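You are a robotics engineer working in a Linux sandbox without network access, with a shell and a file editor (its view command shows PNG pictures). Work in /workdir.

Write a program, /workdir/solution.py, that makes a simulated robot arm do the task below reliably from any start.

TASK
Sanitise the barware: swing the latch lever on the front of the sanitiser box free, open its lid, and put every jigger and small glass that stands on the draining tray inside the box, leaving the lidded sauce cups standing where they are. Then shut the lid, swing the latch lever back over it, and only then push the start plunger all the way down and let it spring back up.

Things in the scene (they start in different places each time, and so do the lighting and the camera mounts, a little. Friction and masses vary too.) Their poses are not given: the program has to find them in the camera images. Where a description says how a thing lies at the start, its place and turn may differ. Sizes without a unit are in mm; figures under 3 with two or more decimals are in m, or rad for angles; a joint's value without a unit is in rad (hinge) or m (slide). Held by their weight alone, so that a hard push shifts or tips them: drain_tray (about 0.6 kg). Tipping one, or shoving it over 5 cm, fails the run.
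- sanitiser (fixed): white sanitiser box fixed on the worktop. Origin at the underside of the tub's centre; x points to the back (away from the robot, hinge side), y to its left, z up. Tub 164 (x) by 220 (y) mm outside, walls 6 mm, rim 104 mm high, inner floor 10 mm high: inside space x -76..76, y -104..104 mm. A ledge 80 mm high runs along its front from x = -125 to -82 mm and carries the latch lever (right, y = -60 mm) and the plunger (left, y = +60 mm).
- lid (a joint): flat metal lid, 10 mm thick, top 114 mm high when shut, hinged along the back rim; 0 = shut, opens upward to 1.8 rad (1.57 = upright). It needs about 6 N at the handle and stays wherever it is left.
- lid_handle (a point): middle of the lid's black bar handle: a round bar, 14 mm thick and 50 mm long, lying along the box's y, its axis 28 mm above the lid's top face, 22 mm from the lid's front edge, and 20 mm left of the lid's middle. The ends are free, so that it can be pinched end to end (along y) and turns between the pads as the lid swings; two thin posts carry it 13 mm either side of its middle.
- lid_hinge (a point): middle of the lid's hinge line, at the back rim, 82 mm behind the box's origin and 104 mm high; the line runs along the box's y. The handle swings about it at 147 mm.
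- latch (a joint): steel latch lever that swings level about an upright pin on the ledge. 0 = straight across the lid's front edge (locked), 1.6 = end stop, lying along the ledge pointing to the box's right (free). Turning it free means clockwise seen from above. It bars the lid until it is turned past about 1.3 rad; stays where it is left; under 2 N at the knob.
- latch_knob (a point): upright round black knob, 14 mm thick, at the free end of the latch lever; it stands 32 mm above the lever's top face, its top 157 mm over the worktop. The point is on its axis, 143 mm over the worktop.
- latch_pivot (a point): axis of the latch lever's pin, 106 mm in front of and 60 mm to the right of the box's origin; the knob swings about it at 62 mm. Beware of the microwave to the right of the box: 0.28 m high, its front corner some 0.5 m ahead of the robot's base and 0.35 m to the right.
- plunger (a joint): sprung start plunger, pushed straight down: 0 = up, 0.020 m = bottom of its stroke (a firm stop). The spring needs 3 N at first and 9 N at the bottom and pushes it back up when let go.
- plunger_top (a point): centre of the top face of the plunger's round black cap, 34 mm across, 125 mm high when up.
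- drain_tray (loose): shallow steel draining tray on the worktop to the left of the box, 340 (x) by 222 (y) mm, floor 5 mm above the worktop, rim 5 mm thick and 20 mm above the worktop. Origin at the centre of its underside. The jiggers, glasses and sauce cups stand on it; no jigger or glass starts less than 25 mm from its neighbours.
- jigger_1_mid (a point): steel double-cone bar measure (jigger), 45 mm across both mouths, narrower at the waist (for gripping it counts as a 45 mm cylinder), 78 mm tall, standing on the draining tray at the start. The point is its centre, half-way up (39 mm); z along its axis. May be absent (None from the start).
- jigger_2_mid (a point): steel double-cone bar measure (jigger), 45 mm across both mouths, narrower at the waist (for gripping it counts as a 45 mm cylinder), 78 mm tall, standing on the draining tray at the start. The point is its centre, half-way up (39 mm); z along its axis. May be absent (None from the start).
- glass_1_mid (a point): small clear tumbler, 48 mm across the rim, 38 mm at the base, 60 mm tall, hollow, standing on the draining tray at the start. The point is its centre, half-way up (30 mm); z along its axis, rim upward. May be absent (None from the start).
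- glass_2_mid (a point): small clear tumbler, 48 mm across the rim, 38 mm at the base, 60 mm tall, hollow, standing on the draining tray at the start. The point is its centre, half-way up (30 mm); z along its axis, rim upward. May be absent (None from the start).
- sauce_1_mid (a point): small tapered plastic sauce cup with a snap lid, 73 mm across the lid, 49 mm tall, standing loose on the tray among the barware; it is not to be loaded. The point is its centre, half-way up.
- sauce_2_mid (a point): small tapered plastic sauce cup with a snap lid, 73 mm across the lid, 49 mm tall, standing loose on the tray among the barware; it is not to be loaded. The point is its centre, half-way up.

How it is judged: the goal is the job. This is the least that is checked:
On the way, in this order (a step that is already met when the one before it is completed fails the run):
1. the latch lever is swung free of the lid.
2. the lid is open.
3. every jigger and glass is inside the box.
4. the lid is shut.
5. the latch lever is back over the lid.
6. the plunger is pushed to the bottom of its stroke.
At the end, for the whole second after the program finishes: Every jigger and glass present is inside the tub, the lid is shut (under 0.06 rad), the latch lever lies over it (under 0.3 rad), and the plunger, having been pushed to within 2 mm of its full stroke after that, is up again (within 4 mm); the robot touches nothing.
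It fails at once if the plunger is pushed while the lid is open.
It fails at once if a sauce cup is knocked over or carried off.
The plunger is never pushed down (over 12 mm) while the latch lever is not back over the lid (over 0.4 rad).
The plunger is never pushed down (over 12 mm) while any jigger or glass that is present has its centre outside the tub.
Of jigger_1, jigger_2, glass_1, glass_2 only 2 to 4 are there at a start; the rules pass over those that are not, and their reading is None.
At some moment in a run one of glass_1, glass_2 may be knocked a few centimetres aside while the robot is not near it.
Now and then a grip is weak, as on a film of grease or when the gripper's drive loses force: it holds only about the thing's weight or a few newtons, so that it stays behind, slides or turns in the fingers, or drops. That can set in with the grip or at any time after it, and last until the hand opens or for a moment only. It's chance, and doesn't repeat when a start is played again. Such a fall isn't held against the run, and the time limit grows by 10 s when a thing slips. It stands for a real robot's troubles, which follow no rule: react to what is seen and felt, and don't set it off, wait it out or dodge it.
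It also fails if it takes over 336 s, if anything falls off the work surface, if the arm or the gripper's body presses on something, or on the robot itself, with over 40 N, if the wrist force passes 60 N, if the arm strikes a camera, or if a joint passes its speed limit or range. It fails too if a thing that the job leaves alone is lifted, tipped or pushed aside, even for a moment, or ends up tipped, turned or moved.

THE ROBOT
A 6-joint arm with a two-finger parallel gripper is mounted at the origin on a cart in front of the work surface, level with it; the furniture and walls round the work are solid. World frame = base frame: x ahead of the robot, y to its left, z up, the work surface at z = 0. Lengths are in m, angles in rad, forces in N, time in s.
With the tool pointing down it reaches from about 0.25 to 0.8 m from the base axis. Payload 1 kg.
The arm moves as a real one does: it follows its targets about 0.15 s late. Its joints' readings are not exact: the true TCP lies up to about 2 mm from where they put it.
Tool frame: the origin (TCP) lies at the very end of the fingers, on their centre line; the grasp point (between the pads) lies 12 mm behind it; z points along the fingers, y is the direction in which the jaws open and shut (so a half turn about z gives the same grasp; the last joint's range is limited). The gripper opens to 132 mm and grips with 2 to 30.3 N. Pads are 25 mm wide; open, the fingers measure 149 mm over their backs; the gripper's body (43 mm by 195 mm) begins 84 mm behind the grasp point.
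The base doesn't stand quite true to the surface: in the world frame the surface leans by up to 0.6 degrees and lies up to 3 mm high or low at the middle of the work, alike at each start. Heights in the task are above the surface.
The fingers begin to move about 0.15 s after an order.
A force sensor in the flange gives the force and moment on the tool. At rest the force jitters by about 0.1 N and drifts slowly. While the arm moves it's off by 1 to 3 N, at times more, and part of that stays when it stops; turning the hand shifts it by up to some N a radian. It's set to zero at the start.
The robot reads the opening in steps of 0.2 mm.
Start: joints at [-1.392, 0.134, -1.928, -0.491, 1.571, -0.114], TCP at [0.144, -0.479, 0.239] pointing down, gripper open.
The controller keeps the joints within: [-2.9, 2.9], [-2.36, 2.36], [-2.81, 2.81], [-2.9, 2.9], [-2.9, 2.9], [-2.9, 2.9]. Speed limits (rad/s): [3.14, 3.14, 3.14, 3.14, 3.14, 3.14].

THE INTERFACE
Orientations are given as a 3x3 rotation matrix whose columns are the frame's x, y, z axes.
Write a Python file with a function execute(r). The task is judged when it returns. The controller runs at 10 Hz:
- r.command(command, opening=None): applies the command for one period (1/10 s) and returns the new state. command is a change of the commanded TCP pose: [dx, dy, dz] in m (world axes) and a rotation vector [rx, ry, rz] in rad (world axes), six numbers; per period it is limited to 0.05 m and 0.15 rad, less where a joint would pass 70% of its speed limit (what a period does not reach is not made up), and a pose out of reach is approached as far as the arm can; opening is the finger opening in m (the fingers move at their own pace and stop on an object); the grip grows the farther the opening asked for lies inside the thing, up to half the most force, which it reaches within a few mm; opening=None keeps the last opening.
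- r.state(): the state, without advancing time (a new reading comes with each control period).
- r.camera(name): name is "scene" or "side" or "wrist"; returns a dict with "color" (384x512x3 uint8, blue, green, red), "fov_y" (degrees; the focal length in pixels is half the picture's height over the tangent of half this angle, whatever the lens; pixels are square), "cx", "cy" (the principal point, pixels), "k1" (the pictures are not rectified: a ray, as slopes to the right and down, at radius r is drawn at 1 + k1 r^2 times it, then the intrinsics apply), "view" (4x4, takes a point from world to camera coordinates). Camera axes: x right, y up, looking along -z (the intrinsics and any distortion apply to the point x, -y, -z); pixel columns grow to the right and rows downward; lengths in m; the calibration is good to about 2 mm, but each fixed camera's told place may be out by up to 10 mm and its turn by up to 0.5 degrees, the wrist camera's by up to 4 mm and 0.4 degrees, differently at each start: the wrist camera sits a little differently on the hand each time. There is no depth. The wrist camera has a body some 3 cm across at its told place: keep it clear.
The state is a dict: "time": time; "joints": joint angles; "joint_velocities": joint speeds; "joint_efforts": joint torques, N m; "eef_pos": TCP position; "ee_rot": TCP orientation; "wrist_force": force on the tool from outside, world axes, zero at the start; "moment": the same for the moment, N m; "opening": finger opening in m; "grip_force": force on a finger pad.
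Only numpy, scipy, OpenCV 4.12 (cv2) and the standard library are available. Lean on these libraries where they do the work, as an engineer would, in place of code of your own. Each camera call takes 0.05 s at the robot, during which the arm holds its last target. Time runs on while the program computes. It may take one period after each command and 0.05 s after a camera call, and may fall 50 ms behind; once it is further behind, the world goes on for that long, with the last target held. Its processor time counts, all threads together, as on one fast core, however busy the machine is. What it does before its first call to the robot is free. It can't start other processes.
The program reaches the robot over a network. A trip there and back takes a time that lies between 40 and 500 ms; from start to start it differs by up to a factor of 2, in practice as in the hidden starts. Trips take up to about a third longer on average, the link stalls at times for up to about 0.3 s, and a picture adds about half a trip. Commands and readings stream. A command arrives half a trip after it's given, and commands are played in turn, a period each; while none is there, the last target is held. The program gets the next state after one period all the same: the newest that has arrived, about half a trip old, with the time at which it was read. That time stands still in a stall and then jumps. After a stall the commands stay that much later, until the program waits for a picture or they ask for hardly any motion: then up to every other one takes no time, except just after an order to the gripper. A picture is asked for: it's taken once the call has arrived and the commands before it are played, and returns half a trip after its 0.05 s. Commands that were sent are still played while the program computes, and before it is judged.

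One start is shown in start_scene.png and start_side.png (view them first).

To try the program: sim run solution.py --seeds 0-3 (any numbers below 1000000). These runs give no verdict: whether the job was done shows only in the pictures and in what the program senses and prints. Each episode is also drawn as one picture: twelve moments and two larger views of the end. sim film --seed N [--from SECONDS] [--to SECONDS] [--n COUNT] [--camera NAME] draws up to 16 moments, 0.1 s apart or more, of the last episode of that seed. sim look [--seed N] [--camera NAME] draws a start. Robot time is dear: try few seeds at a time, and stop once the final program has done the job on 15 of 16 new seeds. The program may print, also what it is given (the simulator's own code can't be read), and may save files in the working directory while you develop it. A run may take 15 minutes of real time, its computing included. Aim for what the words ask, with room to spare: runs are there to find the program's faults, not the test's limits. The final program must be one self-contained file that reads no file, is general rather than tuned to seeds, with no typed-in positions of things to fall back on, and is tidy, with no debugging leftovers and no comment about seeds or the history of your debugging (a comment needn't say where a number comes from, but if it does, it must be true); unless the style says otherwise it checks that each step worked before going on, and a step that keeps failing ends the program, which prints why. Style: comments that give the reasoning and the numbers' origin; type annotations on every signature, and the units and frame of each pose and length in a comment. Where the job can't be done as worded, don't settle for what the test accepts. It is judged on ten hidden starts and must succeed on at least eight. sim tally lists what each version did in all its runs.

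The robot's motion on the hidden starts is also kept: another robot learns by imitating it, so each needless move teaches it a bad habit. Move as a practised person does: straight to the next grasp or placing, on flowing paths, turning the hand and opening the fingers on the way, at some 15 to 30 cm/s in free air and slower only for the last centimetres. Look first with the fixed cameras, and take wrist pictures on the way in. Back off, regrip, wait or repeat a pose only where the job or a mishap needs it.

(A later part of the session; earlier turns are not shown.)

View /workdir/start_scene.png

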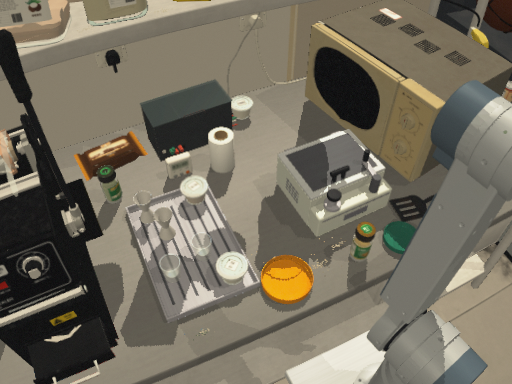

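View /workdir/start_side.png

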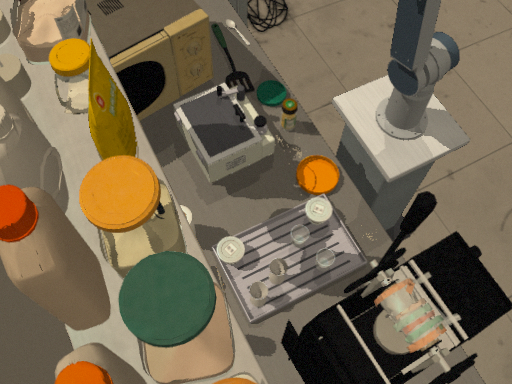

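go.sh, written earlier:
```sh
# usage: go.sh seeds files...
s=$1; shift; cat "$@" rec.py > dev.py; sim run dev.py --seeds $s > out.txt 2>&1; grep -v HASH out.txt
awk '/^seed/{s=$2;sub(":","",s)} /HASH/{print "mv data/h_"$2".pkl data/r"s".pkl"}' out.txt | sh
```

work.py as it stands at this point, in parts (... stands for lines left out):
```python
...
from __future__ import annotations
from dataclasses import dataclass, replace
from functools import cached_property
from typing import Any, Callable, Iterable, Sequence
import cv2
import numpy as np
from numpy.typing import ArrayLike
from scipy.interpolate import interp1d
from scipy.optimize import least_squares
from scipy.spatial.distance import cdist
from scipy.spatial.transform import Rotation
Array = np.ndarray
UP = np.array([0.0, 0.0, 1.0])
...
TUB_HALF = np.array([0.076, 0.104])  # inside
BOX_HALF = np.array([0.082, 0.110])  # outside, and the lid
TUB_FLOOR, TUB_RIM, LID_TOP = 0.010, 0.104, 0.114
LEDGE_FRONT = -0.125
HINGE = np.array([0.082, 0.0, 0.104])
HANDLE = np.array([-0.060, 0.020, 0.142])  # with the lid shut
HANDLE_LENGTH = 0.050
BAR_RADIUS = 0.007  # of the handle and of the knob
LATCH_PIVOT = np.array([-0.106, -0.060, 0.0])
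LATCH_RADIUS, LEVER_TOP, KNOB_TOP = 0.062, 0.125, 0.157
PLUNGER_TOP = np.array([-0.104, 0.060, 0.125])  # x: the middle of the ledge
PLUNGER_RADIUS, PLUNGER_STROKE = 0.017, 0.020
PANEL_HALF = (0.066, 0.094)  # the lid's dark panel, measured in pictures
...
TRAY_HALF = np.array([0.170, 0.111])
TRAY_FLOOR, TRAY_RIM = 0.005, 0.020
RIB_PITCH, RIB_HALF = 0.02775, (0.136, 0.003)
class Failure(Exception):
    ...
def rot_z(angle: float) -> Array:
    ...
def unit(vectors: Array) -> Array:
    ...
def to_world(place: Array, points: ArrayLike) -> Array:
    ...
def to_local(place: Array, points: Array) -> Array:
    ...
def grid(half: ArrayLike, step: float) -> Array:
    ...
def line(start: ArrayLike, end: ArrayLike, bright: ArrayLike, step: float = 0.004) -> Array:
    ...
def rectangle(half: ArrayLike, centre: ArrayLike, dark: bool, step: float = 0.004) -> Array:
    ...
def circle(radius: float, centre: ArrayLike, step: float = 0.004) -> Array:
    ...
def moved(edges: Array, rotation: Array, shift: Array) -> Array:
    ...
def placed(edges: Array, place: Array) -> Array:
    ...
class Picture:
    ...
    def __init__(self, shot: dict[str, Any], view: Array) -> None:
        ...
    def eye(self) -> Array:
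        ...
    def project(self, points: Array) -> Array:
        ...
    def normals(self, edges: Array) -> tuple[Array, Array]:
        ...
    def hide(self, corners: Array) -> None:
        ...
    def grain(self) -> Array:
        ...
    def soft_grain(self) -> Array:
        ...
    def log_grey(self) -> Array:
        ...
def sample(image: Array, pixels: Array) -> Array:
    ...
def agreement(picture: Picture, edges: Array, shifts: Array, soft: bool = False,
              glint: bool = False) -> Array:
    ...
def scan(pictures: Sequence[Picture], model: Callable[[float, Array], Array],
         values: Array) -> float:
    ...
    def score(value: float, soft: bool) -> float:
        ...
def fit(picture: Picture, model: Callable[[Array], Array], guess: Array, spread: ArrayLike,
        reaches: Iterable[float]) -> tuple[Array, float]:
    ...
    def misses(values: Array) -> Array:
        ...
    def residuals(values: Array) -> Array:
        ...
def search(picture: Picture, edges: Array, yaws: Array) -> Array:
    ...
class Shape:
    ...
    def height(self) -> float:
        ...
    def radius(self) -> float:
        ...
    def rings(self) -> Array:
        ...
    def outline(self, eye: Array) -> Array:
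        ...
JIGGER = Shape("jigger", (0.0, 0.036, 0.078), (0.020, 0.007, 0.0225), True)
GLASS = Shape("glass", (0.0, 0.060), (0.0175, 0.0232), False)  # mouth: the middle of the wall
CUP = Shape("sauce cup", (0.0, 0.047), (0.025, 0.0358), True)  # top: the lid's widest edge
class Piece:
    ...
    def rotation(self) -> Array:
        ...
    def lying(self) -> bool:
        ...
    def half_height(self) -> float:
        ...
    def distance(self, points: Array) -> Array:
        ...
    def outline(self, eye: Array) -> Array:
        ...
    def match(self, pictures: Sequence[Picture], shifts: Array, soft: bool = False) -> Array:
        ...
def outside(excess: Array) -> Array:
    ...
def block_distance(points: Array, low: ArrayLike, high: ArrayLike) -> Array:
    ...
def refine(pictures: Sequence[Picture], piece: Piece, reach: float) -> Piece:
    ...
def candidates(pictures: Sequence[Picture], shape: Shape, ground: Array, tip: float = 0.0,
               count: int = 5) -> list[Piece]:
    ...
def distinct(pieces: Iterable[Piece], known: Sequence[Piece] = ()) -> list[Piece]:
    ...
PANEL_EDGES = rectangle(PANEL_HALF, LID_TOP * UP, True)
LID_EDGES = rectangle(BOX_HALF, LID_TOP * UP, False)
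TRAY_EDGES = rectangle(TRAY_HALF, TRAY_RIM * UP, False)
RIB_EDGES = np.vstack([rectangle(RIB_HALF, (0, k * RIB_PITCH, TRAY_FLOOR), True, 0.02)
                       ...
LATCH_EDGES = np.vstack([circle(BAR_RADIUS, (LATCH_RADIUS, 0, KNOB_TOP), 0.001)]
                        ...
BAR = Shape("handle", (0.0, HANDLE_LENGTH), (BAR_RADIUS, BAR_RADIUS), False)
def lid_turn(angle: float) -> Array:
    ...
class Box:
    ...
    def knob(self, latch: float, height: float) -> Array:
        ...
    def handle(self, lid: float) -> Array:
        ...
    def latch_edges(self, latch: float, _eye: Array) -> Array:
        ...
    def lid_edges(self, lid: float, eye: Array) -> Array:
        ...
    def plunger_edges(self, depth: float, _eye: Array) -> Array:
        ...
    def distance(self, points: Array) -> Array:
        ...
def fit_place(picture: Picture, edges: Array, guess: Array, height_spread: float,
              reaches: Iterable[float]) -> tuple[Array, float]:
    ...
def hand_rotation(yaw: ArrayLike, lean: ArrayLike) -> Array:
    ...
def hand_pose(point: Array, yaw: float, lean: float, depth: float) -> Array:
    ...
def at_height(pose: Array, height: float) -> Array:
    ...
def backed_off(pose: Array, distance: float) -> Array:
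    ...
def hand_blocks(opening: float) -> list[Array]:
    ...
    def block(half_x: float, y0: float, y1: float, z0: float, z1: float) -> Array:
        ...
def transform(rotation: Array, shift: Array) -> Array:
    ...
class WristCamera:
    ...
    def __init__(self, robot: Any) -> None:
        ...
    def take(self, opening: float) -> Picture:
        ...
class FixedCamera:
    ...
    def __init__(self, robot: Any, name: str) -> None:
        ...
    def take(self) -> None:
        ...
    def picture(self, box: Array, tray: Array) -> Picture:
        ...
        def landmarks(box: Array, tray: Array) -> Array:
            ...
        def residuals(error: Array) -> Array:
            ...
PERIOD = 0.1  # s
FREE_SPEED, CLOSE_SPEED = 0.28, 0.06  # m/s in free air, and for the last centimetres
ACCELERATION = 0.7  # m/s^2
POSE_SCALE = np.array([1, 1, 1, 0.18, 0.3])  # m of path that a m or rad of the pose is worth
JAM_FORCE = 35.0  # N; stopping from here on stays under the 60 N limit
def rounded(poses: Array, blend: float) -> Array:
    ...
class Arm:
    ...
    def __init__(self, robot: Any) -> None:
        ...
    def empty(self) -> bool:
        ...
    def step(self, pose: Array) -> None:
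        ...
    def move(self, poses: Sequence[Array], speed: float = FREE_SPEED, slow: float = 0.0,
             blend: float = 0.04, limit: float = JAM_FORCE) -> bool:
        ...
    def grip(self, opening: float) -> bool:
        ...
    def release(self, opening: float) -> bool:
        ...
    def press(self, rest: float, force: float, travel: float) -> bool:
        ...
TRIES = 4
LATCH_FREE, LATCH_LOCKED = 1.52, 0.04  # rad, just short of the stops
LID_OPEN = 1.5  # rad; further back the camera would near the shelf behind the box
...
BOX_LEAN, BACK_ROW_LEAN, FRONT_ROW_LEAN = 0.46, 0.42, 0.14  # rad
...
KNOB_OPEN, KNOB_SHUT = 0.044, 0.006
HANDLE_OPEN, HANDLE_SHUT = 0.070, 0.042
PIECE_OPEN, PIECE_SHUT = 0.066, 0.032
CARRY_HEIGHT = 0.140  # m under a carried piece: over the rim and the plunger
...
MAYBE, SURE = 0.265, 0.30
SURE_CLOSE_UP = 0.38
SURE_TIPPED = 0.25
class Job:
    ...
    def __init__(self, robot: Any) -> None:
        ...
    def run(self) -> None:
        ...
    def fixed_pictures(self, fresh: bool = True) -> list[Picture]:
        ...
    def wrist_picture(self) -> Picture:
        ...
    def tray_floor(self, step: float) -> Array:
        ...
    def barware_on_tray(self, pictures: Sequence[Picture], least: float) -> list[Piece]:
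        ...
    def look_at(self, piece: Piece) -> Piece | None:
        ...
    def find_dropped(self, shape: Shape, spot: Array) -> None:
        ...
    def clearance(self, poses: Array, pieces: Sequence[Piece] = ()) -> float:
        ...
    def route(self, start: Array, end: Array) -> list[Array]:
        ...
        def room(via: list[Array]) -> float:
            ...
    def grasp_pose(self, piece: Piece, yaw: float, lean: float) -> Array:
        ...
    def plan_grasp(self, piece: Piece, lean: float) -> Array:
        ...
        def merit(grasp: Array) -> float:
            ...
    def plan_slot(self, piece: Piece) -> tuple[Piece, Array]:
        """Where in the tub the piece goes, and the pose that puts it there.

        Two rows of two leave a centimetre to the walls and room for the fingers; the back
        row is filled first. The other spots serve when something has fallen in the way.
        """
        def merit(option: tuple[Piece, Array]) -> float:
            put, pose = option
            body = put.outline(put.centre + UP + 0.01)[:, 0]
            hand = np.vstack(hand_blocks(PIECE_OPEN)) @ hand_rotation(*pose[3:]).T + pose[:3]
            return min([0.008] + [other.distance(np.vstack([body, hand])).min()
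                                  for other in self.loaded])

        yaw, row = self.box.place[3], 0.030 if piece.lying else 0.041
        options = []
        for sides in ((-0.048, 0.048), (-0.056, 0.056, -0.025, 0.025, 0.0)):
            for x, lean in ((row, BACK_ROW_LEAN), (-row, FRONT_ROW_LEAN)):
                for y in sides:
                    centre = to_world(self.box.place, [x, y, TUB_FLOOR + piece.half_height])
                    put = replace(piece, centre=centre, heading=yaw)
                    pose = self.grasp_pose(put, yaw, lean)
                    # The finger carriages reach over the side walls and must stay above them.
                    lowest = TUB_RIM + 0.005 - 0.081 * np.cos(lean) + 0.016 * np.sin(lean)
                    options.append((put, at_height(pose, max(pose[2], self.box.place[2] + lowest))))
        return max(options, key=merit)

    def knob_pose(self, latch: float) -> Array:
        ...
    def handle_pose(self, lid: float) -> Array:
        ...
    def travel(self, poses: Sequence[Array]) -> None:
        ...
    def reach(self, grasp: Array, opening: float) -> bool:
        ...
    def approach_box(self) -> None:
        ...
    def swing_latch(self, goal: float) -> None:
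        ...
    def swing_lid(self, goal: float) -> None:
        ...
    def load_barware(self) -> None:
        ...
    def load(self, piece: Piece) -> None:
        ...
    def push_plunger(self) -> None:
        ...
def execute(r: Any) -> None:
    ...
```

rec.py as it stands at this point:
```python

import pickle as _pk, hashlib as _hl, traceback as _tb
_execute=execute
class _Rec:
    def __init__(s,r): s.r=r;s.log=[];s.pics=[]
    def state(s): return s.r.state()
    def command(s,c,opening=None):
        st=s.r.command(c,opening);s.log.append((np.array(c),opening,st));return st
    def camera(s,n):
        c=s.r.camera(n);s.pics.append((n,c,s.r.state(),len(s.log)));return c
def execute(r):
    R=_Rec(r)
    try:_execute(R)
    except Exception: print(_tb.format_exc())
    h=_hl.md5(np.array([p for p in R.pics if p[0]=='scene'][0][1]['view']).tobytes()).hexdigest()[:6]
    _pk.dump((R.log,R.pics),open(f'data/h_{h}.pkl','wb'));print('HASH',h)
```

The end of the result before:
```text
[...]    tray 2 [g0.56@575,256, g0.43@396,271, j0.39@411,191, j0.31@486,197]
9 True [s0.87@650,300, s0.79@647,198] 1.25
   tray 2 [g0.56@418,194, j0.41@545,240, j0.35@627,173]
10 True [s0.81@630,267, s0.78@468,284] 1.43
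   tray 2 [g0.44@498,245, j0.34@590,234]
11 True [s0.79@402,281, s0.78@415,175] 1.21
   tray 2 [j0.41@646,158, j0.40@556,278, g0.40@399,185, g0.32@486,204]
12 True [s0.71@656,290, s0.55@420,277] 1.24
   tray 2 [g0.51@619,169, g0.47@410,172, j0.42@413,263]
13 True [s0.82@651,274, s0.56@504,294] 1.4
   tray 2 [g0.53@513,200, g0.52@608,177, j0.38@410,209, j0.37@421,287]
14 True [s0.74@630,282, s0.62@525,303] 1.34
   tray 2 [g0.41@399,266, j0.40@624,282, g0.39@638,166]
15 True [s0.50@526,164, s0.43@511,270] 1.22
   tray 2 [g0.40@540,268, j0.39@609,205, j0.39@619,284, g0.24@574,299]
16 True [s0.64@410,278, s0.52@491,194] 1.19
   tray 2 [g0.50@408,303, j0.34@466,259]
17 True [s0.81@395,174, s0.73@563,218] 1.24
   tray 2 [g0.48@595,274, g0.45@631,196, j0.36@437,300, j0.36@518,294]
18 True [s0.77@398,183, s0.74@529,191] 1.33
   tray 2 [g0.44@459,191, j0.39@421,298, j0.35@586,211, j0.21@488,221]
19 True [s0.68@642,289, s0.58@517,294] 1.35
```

```bash
cd /workdir; python3 - <<'E'
s=open('work.py').read()
s=s.replace("yaw, row = self.box.place[3], 0.030 if piece.lying else 0.041","yaw = self.box.place[3]\n        back, front = (0.028, -0.032) if piece.lying else (0.034, -0.038)  # m, box x")
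s=s.replace("((row, BACK_ROW_LEAN), (-row, FRONT_ROW_LEAN))","((back, BACK_ROW_LEAN), (front, FRONT_ROW_LEAN))")
open('work.py','w').write(s)
s=open('rec.py').read()
s=s.replace("except Exception: print(_tb.format_exc())","except BaseException: print(_tb.format_exc()[-900:])")
open('rec.py','w').write(s)
E
time sh go.sh 5-6 work.py dbg.py
```

```text
seed 5: ran (51.73 s, 1.41 s of it while the program computed)
  peaks (forces smoothed over 0.04 s; joint_speed as a share of its limit): {'wrist_N': 28.14, 'joint_speed': 0.43}
  printed:
       tray 2 [g0.39@413,286, j0.38@488,270, g0.34@399,174]
       box [ 0.6005 -0.0989  0.0032 -0.0904] [-0.0054 -0.0029  0.    ] 0.9845 0.016
       lid 1.5
       trayfit [0.5193 0.2299 0.0026 0.0005] [ 0.0029  0.0008  0.0026 -0.0024] 0.7745
       tray 1 [g0.55@496,276, g0.46@410,284, g0.45@397,172]
       again [g0.46@410,283, j0.54@486,269, g0.48@396,171]
       load g0.48@396,171 [ 0.404   0.1681  0.0367 -0.3904  0.42  ] 15.1083
       trayfit [ 0.5199  0.2305  0.0024 -0.0016] [ 0.0007  0.0006 -0.0002 -0.0022] 0.799
       tray 1 [g0.44@495,269, g0.41@409,285, j0.31@562,208, j0.22@374,253]
       again [g0.41@411,284, j0.43@487,269]
       load g0.41@411,284 [ 0.4193  0.2835  0.0367 -0.0904  0.42  ] 23.0
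       trayfit [ 0.5178  0.2306  0.0026 -0.0016] [-0.0022  0.      0.0003  0.0001] 0.7805
       tray 1 [g0.60@486,271, g0.20@528,301]
       again [j0.55@487,270]
       load j0.55@487,270 [0.49   0.2703 0.0532 0.1096 0.14  ] 30.2667
       tray 2 []
       lid -0.02
       lid -0.02
       lid -0.02
       lid -0.02
    Stopped: the lid cannot be shut.
seed 6: stopped at 55.28 s: the force at the wrist passed 60 N (55.28 s, 4.47 s of it while the program computed)
  peaks (forces smoothed over 0.04 s; joint_speed as a share of its limit): {'wrist_N': 75.73, 'joint_speed': 0.45}
  printed:
       tray 2 [g0.38@428,198, j0.36@595,253, g0.34@634,177, j0.33@514,213, g0.27@465,225, j0.18@557,197]
       box [ 0.5761 -0.1187  0.0029 -0.0494] [-0.0096 -0.0069  0.    ] 0.9771 0.24
       lid 1.5
       trayfit [0.5198 0.2308 0.0019 0.0054] [ 0.0021 -0.0004  0.0019  0.0065] 0.6977
       tray 1 [g0.59@514,211, j0.51@586,246, g0.49@622,170, g0.44@420,191]
       again [g0.46@421,191, j0.54@587,246, g0.53@625,172, j0.50@506,206, g0.14@454,216]
       load g0.46@421,191 [ 0.4293  0.1909  0.0367 -0.0494  0.42  ] 15.425
       trayfit [0.5168 0.2306 0.0029 0.0048] [-0.003  -0.0002  0.001  -0.0006] 0.754
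       tray 1 [g0.54@509,208, g0.48@622,170, g0.47@595,249]
       again [j0.49@587,245, g0.51@624,171, j0.49@507,207]
       load j0.49@507,207 [ 0.5153  0.2063  0.0547 -0.0494  0.42  ] 23.6
    A jigger slipped; looking for it.
       dropped [ 0.6252 -0.0743  0.1044] True [j0.61@571,-109/t1.6 h3.73, j0.42@541,-66/t1.6 h1.74, j0.42@560,-179/t3.1 h0.00, j0.26@735,95/t1.6 h1.31, j0.23@690,25/t1.6 h2.85]
       trayfit [0.5176 0.2308 0.003  0.0034] [ 0.0008  0.0002  0.0001 -0.0013] 0.8882
       tray 1 [j0.54@588,246, g0.45@625,170]
       again [j0.57@587,246, g0.49@626,170]
       load j0.57@587,246 [ 0.59    0.2455  0.0532 -0.0494  0.14  ] 34.5333
       trayfit [0.5172 0.2301 0.0034 0.0061] [-0.0004 -0.0008  0.0003  0.0026] 1.0533
       tray 1 [g0.47@626,169, j0.26@637,271]
       again [g0.50@626,170]
       load g0.50@626,170 [ 0.6326  0.1653  0.0367 -0.5494  0.42  ] 41.575
       tray 2 [j0.15@649,291]
       lid -0.012
    The latch did not follow; looking at it again.
    y", line 773, in run
        self.swing_latch(LATCH_LOCKED)
        ~~~~~~~~~~~~~~~~^^^^^^^^^^^^^^
      File "/workdir/dev.py", line 995, in swing_latch
        self.travel([backed_off(self.arm.pose, 0.08)])
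        ~~~~~~~~~~~^^^^^^^^^^^^^^^^^^^^^^^^^^^^^^^^^^^
      File "/workdir/dev.py", line 950, in travel
        if not self.arm.move(poses):
               ~~~~~~~~~~~~~^^^^^^^
      File "/workdir/dev.py", line 689, in move
        self.step(pose)
        ~~~~~~~~~^^^^^^
      File "/workdir/dev.py", line 667, in step
        self.state = self.robot.command(np.r_[pose[:3] - self.pose[:3], turn], self.opening)
                     ~~~~~~~~~~~~~~~~~~^^^^^^^^^^^^^^^^^^^^^^^^^^^^^^^^^^^^^^^^^^^^^^^^^^^^^
      File "/workdir/dev.py", line 1119, in command
        st=s.r.command(c,opening);s.log.append((np.array(c),opening,st));return st
    Over: ended
    
seed 5 drawn, picture: /workdir/pics/film_24_5.png
seed 6 drawn, picture: /workdir/pics/film_24_6.png
2 run

real	1m56.355s
user	0m0.078s
sys	0m0.007s
```

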